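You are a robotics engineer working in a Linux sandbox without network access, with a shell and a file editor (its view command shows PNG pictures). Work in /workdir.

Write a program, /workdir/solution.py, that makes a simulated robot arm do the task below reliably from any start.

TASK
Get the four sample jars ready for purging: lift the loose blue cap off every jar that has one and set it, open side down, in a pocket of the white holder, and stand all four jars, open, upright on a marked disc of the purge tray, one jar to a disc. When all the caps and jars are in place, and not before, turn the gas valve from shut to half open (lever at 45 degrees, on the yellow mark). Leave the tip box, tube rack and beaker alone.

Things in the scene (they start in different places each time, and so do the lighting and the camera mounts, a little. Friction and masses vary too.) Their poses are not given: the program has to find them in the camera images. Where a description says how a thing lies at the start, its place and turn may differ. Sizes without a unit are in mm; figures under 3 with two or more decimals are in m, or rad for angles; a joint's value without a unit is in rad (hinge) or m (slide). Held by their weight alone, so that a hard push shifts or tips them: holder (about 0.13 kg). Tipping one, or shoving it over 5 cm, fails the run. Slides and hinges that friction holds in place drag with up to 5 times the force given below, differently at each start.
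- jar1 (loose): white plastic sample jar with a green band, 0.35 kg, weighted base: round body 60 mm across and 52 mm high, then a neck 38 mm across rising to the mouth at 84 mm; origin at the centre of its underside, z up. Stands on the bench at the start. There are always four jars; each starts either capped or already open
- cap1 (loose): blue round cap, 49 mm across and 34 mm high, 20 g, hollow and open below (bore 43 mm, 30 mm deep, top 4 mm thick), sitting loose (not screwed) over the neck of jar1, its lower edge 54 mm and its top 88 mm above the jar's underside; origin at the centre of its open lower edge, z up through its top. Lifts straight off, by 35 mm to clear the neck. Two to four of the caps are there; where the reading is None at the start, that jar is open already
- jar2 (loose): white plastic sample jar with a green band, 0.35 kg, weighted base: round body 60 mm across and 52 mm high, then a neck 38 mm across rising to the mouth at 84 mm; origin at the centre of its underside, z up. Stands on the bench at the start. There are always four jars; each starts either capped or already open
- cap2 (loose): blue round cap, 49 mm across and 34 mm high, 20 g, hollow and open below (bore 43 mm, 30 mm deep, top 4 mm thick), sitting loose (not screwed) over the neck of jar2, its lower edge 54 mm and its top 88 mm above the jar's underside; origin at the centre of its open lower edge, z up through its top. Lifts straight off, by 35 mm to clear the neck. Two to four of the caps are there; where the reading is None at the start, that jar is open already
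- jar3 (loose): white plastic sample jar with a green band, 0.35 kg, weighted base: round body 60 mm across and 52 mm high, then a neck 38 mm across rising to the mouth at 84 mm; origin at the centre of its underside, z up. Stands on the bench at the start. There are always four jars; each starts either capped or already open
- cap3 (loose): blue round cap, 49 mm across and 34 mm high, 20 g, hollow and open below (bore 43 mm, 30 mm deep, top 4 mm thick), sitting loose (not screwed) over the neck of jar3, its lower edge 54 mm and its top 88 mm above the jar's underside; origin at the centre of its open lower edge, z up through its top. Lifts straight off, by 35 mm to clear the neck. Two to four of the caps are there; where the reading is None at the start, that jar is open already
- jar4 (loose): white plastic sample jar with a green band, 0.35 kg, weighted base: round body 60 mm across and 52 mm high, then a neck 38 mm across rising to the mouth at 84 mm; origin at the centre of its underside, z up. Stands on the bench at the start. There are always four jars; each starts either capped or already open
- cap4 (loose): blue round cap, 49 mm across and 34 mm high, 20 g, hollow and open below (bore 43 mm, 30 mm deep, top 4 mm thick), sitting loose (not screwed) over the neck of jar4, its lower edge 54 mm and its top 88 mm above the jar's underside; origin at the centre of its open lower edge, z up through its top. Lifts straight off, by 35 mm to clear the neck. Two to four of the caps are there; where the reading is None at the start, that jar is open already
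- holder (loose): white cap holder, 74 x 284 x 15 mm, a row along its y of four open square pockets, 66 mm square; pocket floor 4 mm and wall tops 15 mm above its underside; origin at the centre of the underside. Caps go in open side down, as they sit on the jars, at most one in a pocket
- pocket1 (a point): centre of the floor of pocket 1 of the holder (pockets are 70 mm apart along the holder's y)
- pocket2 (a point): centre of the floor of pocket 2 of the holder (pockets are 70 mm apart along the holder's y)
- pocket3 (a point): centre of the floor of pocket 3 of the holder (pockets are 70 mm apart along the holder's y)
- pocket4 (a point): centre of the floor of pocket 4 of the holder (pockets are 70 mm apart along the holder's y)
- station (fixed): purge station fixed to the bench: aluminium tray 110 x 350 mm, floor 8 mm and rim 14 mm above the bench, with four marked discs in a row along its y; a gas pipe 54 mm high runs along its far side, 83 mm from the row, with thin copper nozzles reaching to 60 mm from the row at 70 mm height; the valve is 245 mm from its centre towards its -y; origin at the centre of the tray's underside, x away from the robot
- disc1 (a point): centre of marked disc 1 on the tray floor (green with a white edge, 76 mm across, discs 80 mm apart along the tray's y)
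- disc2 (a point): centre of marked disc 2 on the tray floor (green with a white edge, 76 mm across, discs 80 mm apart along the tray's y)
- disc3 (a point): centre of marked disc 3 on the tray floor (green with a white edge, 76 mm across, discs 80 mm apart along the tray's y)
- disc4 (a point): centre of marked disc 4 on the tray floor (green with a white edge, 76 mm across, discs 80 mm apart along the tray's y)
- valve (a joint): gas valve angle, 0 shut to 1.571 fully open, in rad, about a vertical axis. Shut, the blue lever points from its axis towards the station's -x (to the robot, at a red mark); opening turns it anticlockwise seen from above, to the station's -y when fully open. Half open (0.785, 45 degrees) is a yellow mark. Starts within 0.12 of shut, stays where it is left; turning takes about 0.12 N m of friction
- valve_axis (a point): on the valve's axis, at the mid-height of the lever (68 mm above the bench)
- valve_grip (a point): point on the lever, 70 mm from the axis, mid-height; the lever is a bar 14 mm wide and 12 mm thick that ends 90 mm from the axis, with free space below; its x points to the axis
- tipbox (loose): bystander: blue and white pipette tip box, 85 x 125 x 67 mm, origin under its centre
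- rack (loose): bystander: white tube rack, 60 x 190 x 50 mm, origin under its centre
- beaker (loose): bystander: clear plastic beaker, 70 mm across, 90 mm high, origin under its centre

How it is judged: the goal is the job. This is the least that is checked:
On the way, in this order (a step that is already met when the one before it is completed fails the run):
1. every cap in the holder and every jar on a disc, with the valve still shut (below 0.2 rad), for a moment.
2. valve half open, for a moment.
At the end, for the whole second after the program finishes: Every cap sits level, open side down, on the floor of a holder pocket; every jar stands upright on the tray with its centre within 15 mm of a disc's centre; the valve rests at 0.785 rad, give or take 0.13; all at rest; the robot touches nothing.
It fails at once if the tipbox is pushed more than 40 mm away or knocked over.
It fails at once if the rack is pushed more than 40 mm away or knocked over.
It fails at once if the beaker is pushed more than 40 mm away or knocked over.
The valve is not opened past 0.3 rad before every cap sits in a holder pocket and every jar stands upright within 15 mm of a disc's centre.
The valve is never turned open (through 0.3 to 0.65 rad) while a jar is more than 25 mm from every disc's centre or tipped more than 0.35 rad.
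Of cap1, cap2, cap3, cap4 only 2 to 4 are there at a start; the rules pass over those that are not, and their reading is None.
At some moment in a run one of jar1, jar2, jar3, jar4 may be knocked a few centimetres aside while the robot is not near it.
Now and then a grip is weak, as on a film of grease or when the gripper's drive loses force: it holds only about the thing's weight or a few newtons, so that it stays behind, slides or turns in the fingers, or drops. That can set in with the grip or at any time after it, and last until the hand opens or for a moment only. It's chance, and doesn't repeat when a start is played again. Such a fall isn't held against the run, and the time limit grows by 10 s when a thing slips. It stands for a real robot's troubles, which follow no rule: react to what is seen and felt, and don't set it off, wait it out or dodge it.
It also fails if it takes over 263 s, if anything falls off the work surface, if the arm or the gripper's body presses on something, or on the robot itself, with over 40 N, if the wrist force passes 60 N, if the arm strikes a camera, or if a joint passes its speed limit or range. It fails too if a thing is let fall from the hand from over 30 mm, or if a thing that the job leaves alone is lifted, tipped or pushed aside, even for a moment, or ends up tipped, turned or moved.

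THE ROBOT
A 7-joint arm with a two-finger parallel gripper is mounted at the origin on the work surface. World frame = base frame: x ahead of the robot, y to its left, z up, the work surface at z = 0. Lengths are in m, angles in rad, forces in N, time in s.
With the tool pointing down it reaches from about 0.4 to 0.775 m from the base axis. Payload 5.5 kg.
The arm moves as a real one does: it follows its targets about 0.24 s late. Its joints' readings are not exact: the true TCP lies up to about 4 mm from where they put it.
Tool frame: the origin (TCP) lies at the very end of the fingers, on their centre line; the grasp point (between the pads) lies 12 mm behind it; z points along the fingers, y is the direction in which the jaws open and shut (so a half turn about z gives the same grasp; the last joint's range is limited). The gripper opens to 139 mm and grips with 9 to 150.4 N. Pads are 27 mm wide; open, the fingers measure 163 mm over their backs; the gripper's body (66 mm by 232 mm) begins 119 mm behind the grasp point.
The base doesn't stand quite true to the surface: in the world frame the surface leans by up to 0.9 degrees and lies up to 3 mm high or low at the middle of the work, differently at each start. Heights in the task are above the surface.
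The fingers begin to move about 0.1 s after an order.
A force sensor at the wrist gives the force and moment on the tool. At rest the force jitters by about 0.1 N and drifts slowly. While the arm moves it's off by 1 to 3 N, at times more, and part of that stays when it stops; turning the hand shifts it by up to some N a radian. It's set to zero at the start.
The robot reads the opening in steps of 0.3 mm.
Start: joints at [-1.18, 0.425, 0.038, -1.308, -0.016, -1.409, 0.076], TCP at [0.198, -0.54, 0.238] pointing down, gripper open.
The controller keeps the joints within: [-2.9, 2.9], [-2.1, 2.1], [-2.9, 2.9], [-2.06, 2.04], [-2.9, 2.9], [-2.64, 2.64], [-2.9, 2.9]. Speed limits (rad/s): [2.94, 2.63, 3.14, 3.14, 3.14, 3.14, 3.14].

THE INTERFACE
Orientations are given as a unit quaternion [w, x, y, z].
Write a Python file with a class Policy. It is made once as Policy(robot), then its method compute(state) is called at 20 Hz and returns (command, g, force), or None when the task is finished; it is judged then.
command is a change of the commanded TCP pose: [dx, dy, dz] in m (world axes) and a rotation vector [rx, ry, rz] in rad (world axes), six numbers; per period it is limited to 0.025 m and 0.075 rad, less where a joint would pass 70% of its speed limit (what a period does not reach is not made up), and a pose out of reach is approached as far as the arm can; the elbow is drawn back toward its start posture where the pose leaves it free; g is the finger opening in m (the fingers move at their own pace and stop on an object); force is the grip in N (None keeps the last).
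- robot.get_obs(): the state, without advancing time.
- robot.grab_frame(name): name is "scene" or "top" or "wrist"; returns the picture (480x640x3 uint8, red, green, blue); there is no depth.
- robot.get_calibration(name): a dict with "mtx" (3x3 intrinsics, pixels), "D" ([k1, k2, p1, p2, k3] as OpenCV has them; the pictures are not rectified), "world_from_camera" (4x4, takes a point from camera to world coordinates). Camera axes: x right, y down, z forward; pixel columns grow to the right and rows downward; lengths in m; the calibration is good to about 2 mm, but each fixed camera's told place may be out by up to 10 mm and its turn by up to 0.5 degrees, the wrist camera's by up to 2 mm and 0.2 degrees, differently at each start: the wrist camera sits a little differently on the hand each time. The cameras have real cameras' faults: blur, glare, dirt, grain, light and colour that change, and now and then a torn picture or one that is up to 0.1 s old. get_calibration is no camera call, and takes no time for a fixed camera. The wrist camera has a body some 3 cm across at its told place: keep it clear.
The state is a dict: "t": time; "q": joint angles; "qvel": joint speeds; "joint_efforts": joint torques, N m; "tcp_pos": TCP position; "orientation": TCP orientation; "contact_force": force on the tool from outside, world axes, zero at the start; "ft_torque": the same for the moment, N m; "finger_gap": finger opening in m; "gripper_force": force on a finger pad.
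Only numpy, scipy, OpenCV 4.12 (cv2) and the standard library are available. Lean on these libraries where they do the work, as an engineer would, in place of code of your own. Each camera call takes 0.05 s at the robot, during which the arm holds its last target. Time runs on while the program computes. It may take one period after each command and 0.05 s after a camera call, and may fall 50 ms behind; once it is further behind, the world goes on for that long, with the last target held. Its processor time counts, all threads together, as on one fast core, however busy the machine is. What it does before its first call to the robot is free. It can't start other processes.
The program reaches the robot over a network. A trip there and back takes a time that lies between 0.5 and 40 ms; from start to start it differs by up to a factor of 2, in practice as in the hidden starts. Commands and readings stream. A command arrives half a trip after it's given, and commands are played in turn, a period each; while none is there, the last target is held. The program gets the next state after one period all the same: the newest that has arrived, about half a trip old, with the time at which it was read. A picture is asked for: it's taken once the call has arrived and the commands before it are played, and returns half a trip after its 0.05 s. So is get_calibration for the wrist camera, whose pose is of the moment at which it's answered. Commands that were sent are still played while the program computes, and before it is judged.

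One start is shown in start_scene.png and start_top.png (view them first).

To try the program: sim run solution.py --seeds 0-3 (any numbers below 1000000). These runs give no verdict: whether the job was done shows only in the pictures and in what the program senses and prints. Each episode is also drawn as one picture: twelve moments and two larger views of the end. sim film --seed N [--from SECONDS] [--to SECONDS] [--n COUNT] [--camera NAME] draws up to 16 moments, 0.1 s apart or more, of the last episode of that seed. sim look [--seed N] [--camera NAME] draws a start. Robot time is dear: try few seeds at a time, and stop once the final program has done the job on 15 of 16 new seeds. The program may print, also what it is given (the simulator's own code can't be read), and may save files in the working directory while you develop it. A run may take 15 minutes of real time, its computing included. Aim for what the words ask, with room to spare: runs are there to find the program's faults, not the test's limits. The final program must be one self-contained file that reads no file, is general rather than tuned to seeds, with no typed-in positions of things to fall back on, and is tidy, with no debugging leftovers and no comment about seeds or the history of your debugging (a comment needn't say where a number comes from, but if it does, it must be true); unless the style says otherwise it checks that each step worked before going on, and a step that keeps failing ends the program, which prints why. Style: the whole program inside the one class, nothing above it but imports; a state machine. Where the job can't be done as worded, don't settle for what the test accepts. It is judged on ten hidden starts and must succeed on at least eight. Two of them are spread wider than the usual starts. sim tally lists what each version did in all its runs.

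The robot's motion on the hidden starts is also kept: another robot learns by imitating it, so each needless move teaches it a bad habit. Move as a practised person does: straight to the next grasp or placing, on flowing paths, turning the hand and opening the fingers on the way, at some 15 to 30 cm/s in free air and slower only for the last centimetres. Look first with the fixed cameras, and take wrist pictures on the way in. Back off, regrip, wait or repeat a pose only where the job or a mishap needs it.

View /workdir/start_scene.png

View /workdir/start_top.png

```bash
cd /workdir; ls -la; sim --help; sim run --help; sim look --help; sim film --help; nproc; python3 -c "import cv2,scipy,numpy;print(cv2.__version__,scipy.__version__,numpy.__version__)"
```

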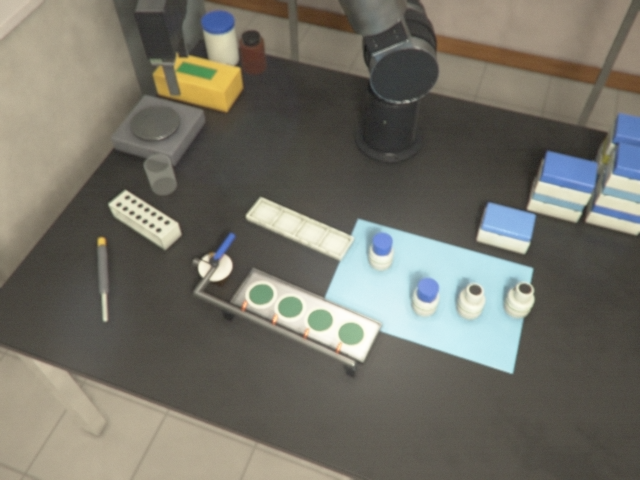

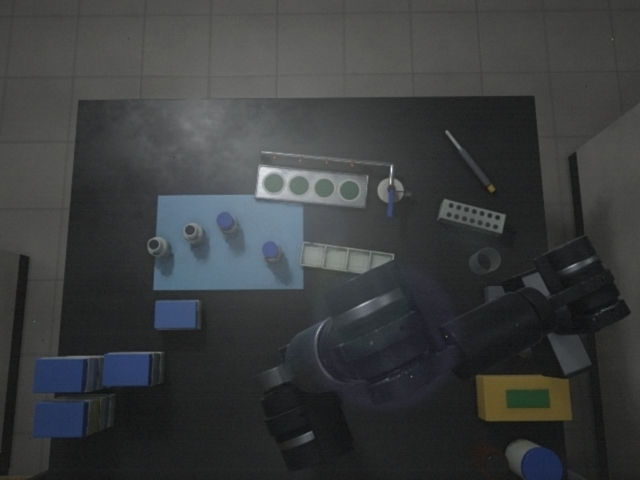

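```text
total 708
drwxr-xr-x  3 agent agent   4096 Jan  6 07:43 .
drwxr-xr-x 23 root  root    4096 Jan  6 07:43 ..
drwxr-xr-x  2 agent agent   4096 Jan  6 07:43 pics
-rw-r--r--  1 agent agent 381108 Jan  1  1970 start_scene.png
-rw-r--r--  1 agent agent 324380 Jan  1  1970 start_top.png
usage: sim [-h] {run,look,film,tally} ...

positional arguments:
  {run,look,film,tally}

options:
  -h, --help            show this help message and exit
usage: sim run [-h] [--seeds SEEDS] [--film] program

positional arguments:
  program

options:
  -h, --help     show this help message and exit
  --seeds SEEDS
  --film
usage: sim look [-h] [--seed SEED] [--camera CAMERA]

options:
  -h, --help       show this help message and exit
  --seed SEED
  --camera CAMERA
usage: sim film [-h] [--seed SEED] [--from START] [--to STOP] [--n N]
                [--camera CAMERA]

options:
  -h, --help       show this help message and exit
  --seed SEED
  --from START
  --to STOP
  --n N
  --camera CAMERA
4
4.12.0 1.16.1 2.3.5
```

```bash
cd /workdir; for s in 1 2 3 4 5 6; do sim look --seed $s; done; sim look --seed 1 --camera wrist; ls pics; sim tally
```

```text
picture: /workdir/pics/look_1.png
picture: /workdir/pics/look_2.png
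picture: /workdir/pics/look_3.png
picture: /workdir/pics/look_4.png
picture: /workdir/pics/look_5.png
picture: /workdir/pics/look_6.png
picture: /workdir/pics/look_7.png
look_1.png
look_2.png
look_3.png
look_4.png
look_5.png
look_6.png
look_7.png
no runs yet
```

```bash
cd /workdir; python3 -c "
import cv2,numpy as np
I=[cv2.imread(f'pics/look_{i}.png') for i in range(1,8)]
print([i.shape for i in I])
cv2.imwrite('m.png',np.vstack([np.hstack(I[0:2]),np.hstack(I[2:4]),np.hstack(I[4:6])]))"
```

View /workdir/m.png

View /workdir/pics/look_7.png

```text
[(480, 640, 3), (480, 640, 3), (480, 640, 3), (480, 640, 3), (480, 640, 3), (480, 640, 3), (480, 640, 3)]
```

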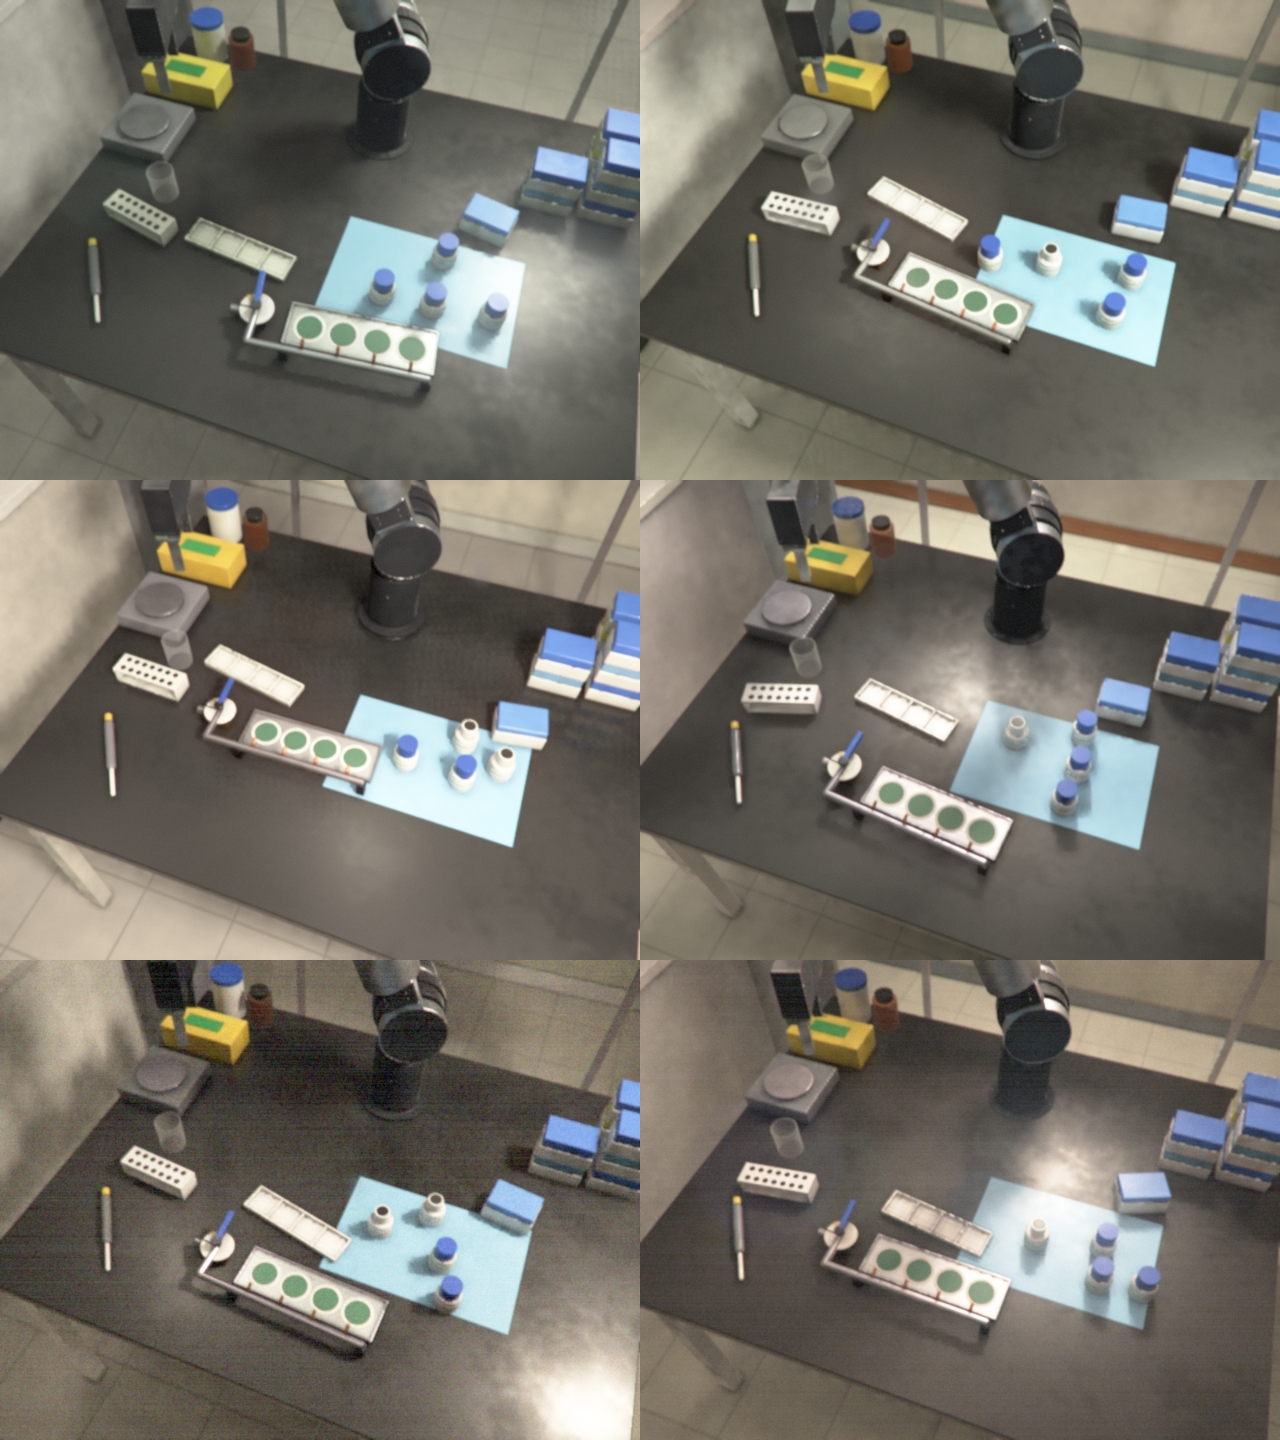

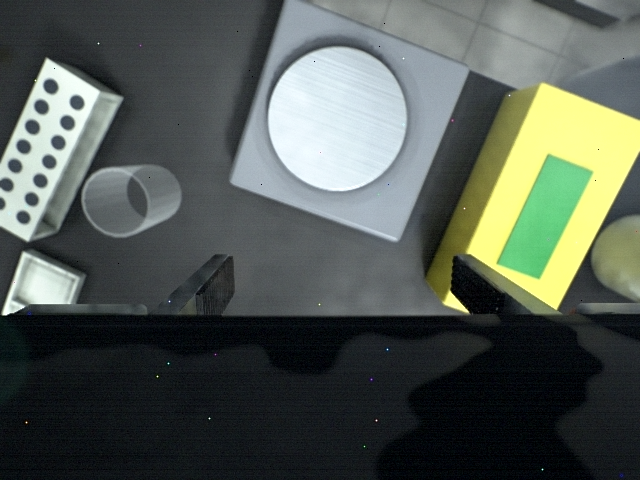

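```bash
cd /workdir; mkdir -p data; cat > probe.py <<'E'
import numpy as np, pickle, time, os
class Policy:
    def __init__(s, robot):
        s.r=robot
    def compute(s, st):
        r=s.r
        d={'st':st}
        for n in ('scene','top','wrist'):
            d[n]=[r.grab_frame(n) for _ in range(3)]
            d['c'+n]=r.get_calibration(n)
        k=len([f for f in os.listdir('/workdir/data') if f.startswith('p')])
        pickle.dump(d,open(f'/workdir/data/p{k}_{os.getpid()}_{int(time.time()*1000)%100000}.pkl','wb'))
        np.set_printoptions(precision=4,suppress=True)
        print(st, [d['c'+n] for n in ('scene','top','wrist')], r.get_obs()['t'])
        return None
E
time sim run probe.py --seeds 0-1; ls data
```

```text
seed 0: ran (1.76 s)
  peaks (forces smoothed over 0.04 s; joint_speed as a share of its limit): {'wrist_N': 0.05, 'joint_speed': 0.0}
  printed:
    {'t': 0.0, 'q': array([-1.1804,  0.4254,  0.0377, -1.309 , -0.0155, -1.4088,  0.0764]), 'qvel': array([-0.0013, -0.0005, -0.0013,  0.0003,  0.0006,  0.0017, -0.0001]), 'joint_efforts': array([ -0.3041, -61.4088,  -3.1079,  25.8448,  -1.8783,   0.0232,
             0.0058]), 'tcp_pos': array([ 0.1976, -0.5396,  0.2379]), 'orientation': array([-0.0004,  0.8197, -0.5728, -0.0005]), 'contact_force': array([0., 0., 0.]), 'ft_torque': array([-0.0019, -0.0012, -0.0029]), 'gripper_force': 0.0, 'finger_gap': 0.13868999999999998} [{'mtx': array([[612.4   ,   0.    , 319.5   ],
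           [  0.    , 612.4   , 236.9667],
           [  0.    ,   0.    ,   1.    ]]), 'D': array([0.0297, 0.    , 0.    , 0.    , 0.    ]), 'world_from_camera': array([[-0.3557,  0.7557, -0.5499,  1.3001],
           [ 0.9344,  0.2988, -0.1938,  0.2646],
           [ 0.0178, -0.5828, -0.8124,  1.3275],
           [ 0.    ,  0.    ,  0.    ,  1.    ]])}, {'mtx': array([[536.07,   0.  , 319.5 ],
           [  0.  , 536.07, 239.5 ],
           [  0.  ,   0.  ,   1.  ]]), 'D': array([0., 0., 0., 0., 0.]), 'world_from_camera': array([[-0.0101, -0.9813,  0.1922,  0.1631],
           [-0.9999,  0.0115,  0.0059, -0.0654],
           [-0.008 , -0.1921, -0.9813,  1.6353],
           [ 0.    ,  0.    ,  0.    ,  1.    ]])}, {'mtx': array([[393.61,   0.  , 320.67],
           [  0.  , 392.56, 235.34],
           [  0.  ,   0.  ,   1.  ]]), 'D': array([-0.0514,  0.0533, -0.0005,  0.0001, -0.0171]), 'world_from_camera': array([[-0.9393, -0.3349, -0.0741,  0.2384],
           [-0.343 ,  0.9171,  0.2033, -0.6069],
           [-0.0001,  0.2163, -0.9763,  0.4792],
           [ 0.    ,  0.    ,  0.    ,  1.    ]])}] 0.4583
seed 1: ran (1.77 s)
  peaks (forces smoothed over 0.04 s; joint_speed as a share of its limit): {'wrist_N': 0.04, 'joint_speed': 0.0}
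  printed:
    {'t': 0.0, 'q': array([-1.1804,  0.4248,  0.0377, -1.309 , -0.0155, -1.4088,  0.0764]), 'qvel': array([-0.0011, -0.0001,  0.0016,  0.0015,  0.0007,  0.0008,  0.0008]), 'joint_efforts': array([  0.6727, -72.4448,  -2.704 ,  25.8155,  -1.7642,   0.0058,
             0.0057]), 'tcp_pos': array([ 0.1976, -0.5396,  0.2382]), 'orientation': array([-0.0003,  0.8197, -0.5729, -0.0003]), 'contact_force': array([0., 0., 0.]), 'ft_torque': array([ 0.0028, -0.0064,  0.0019]), 'gripper_force': 0.0, 'finger_gap': 0.13868999999999998} [{'mtx': array([[612.4   ,   0.    , 319.5   ],
           [  0.    , 612.4   , 236.9667],
           [  0.    ,   0.    ,   1.    ]]), 'D': array([0.0297, 0.    , 0.    , 0.    , 0.    ]), 'world_from_camera': array([[-0.3283,  0.7552, -0.5674,  1.3201],
           [ 0.9445,  0.2694, -0.1879,  0.2564],
           [ 0.011 , -0.5976, -0.8017,  1.2693],
           [ 0.    ,  0.    ,  0.    ,  1.    ]])}, {'mtx': array([[536.07,   0.  , 319.5 ],
           [  0.  , 536.07, 239.5 ],
           [  0.  ,   0.  ,   1.  ]]), 'D': array([0., 0., 0., 0., 0.]), 'world_from_camera': array([[-0.0357, -0.9819,  0.1862,  0.1608],
           [-0.9993,  0.037 ,  0.0037, -0.0383],
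           [-0.0106, -0.1859, -0.9825,  1.6543],
           [ 0.    ,  0.    ,  0.    ,  1.    ]])}, {'mtx': array([[393.61,   0.  , 320.67],
           [  0.  , 392.56, 235.34],
           [  0.  ,   0.  ,   1.  ]]), 'D': array([-0.0514,  0.0533, -0.0005,  0.0001, -0.0171]), 'world_from_camera': array([[-0.9393, -0.3349, -0.0739,  0.2384],
           [-0.343 ,  0.9172,  0.2027, -0.6069],
           [-0.0002,  0.2157, -0.9765,  0.4796],
           [ 0.    ,  0.    ,  0.    ,  1.    ]])}] 0.4667
2 run
p0_1265_30465.pkl
p1_1264_30804.pkl

real	0m5.830s
user	0m0.026s
sys	0m0.007s
```

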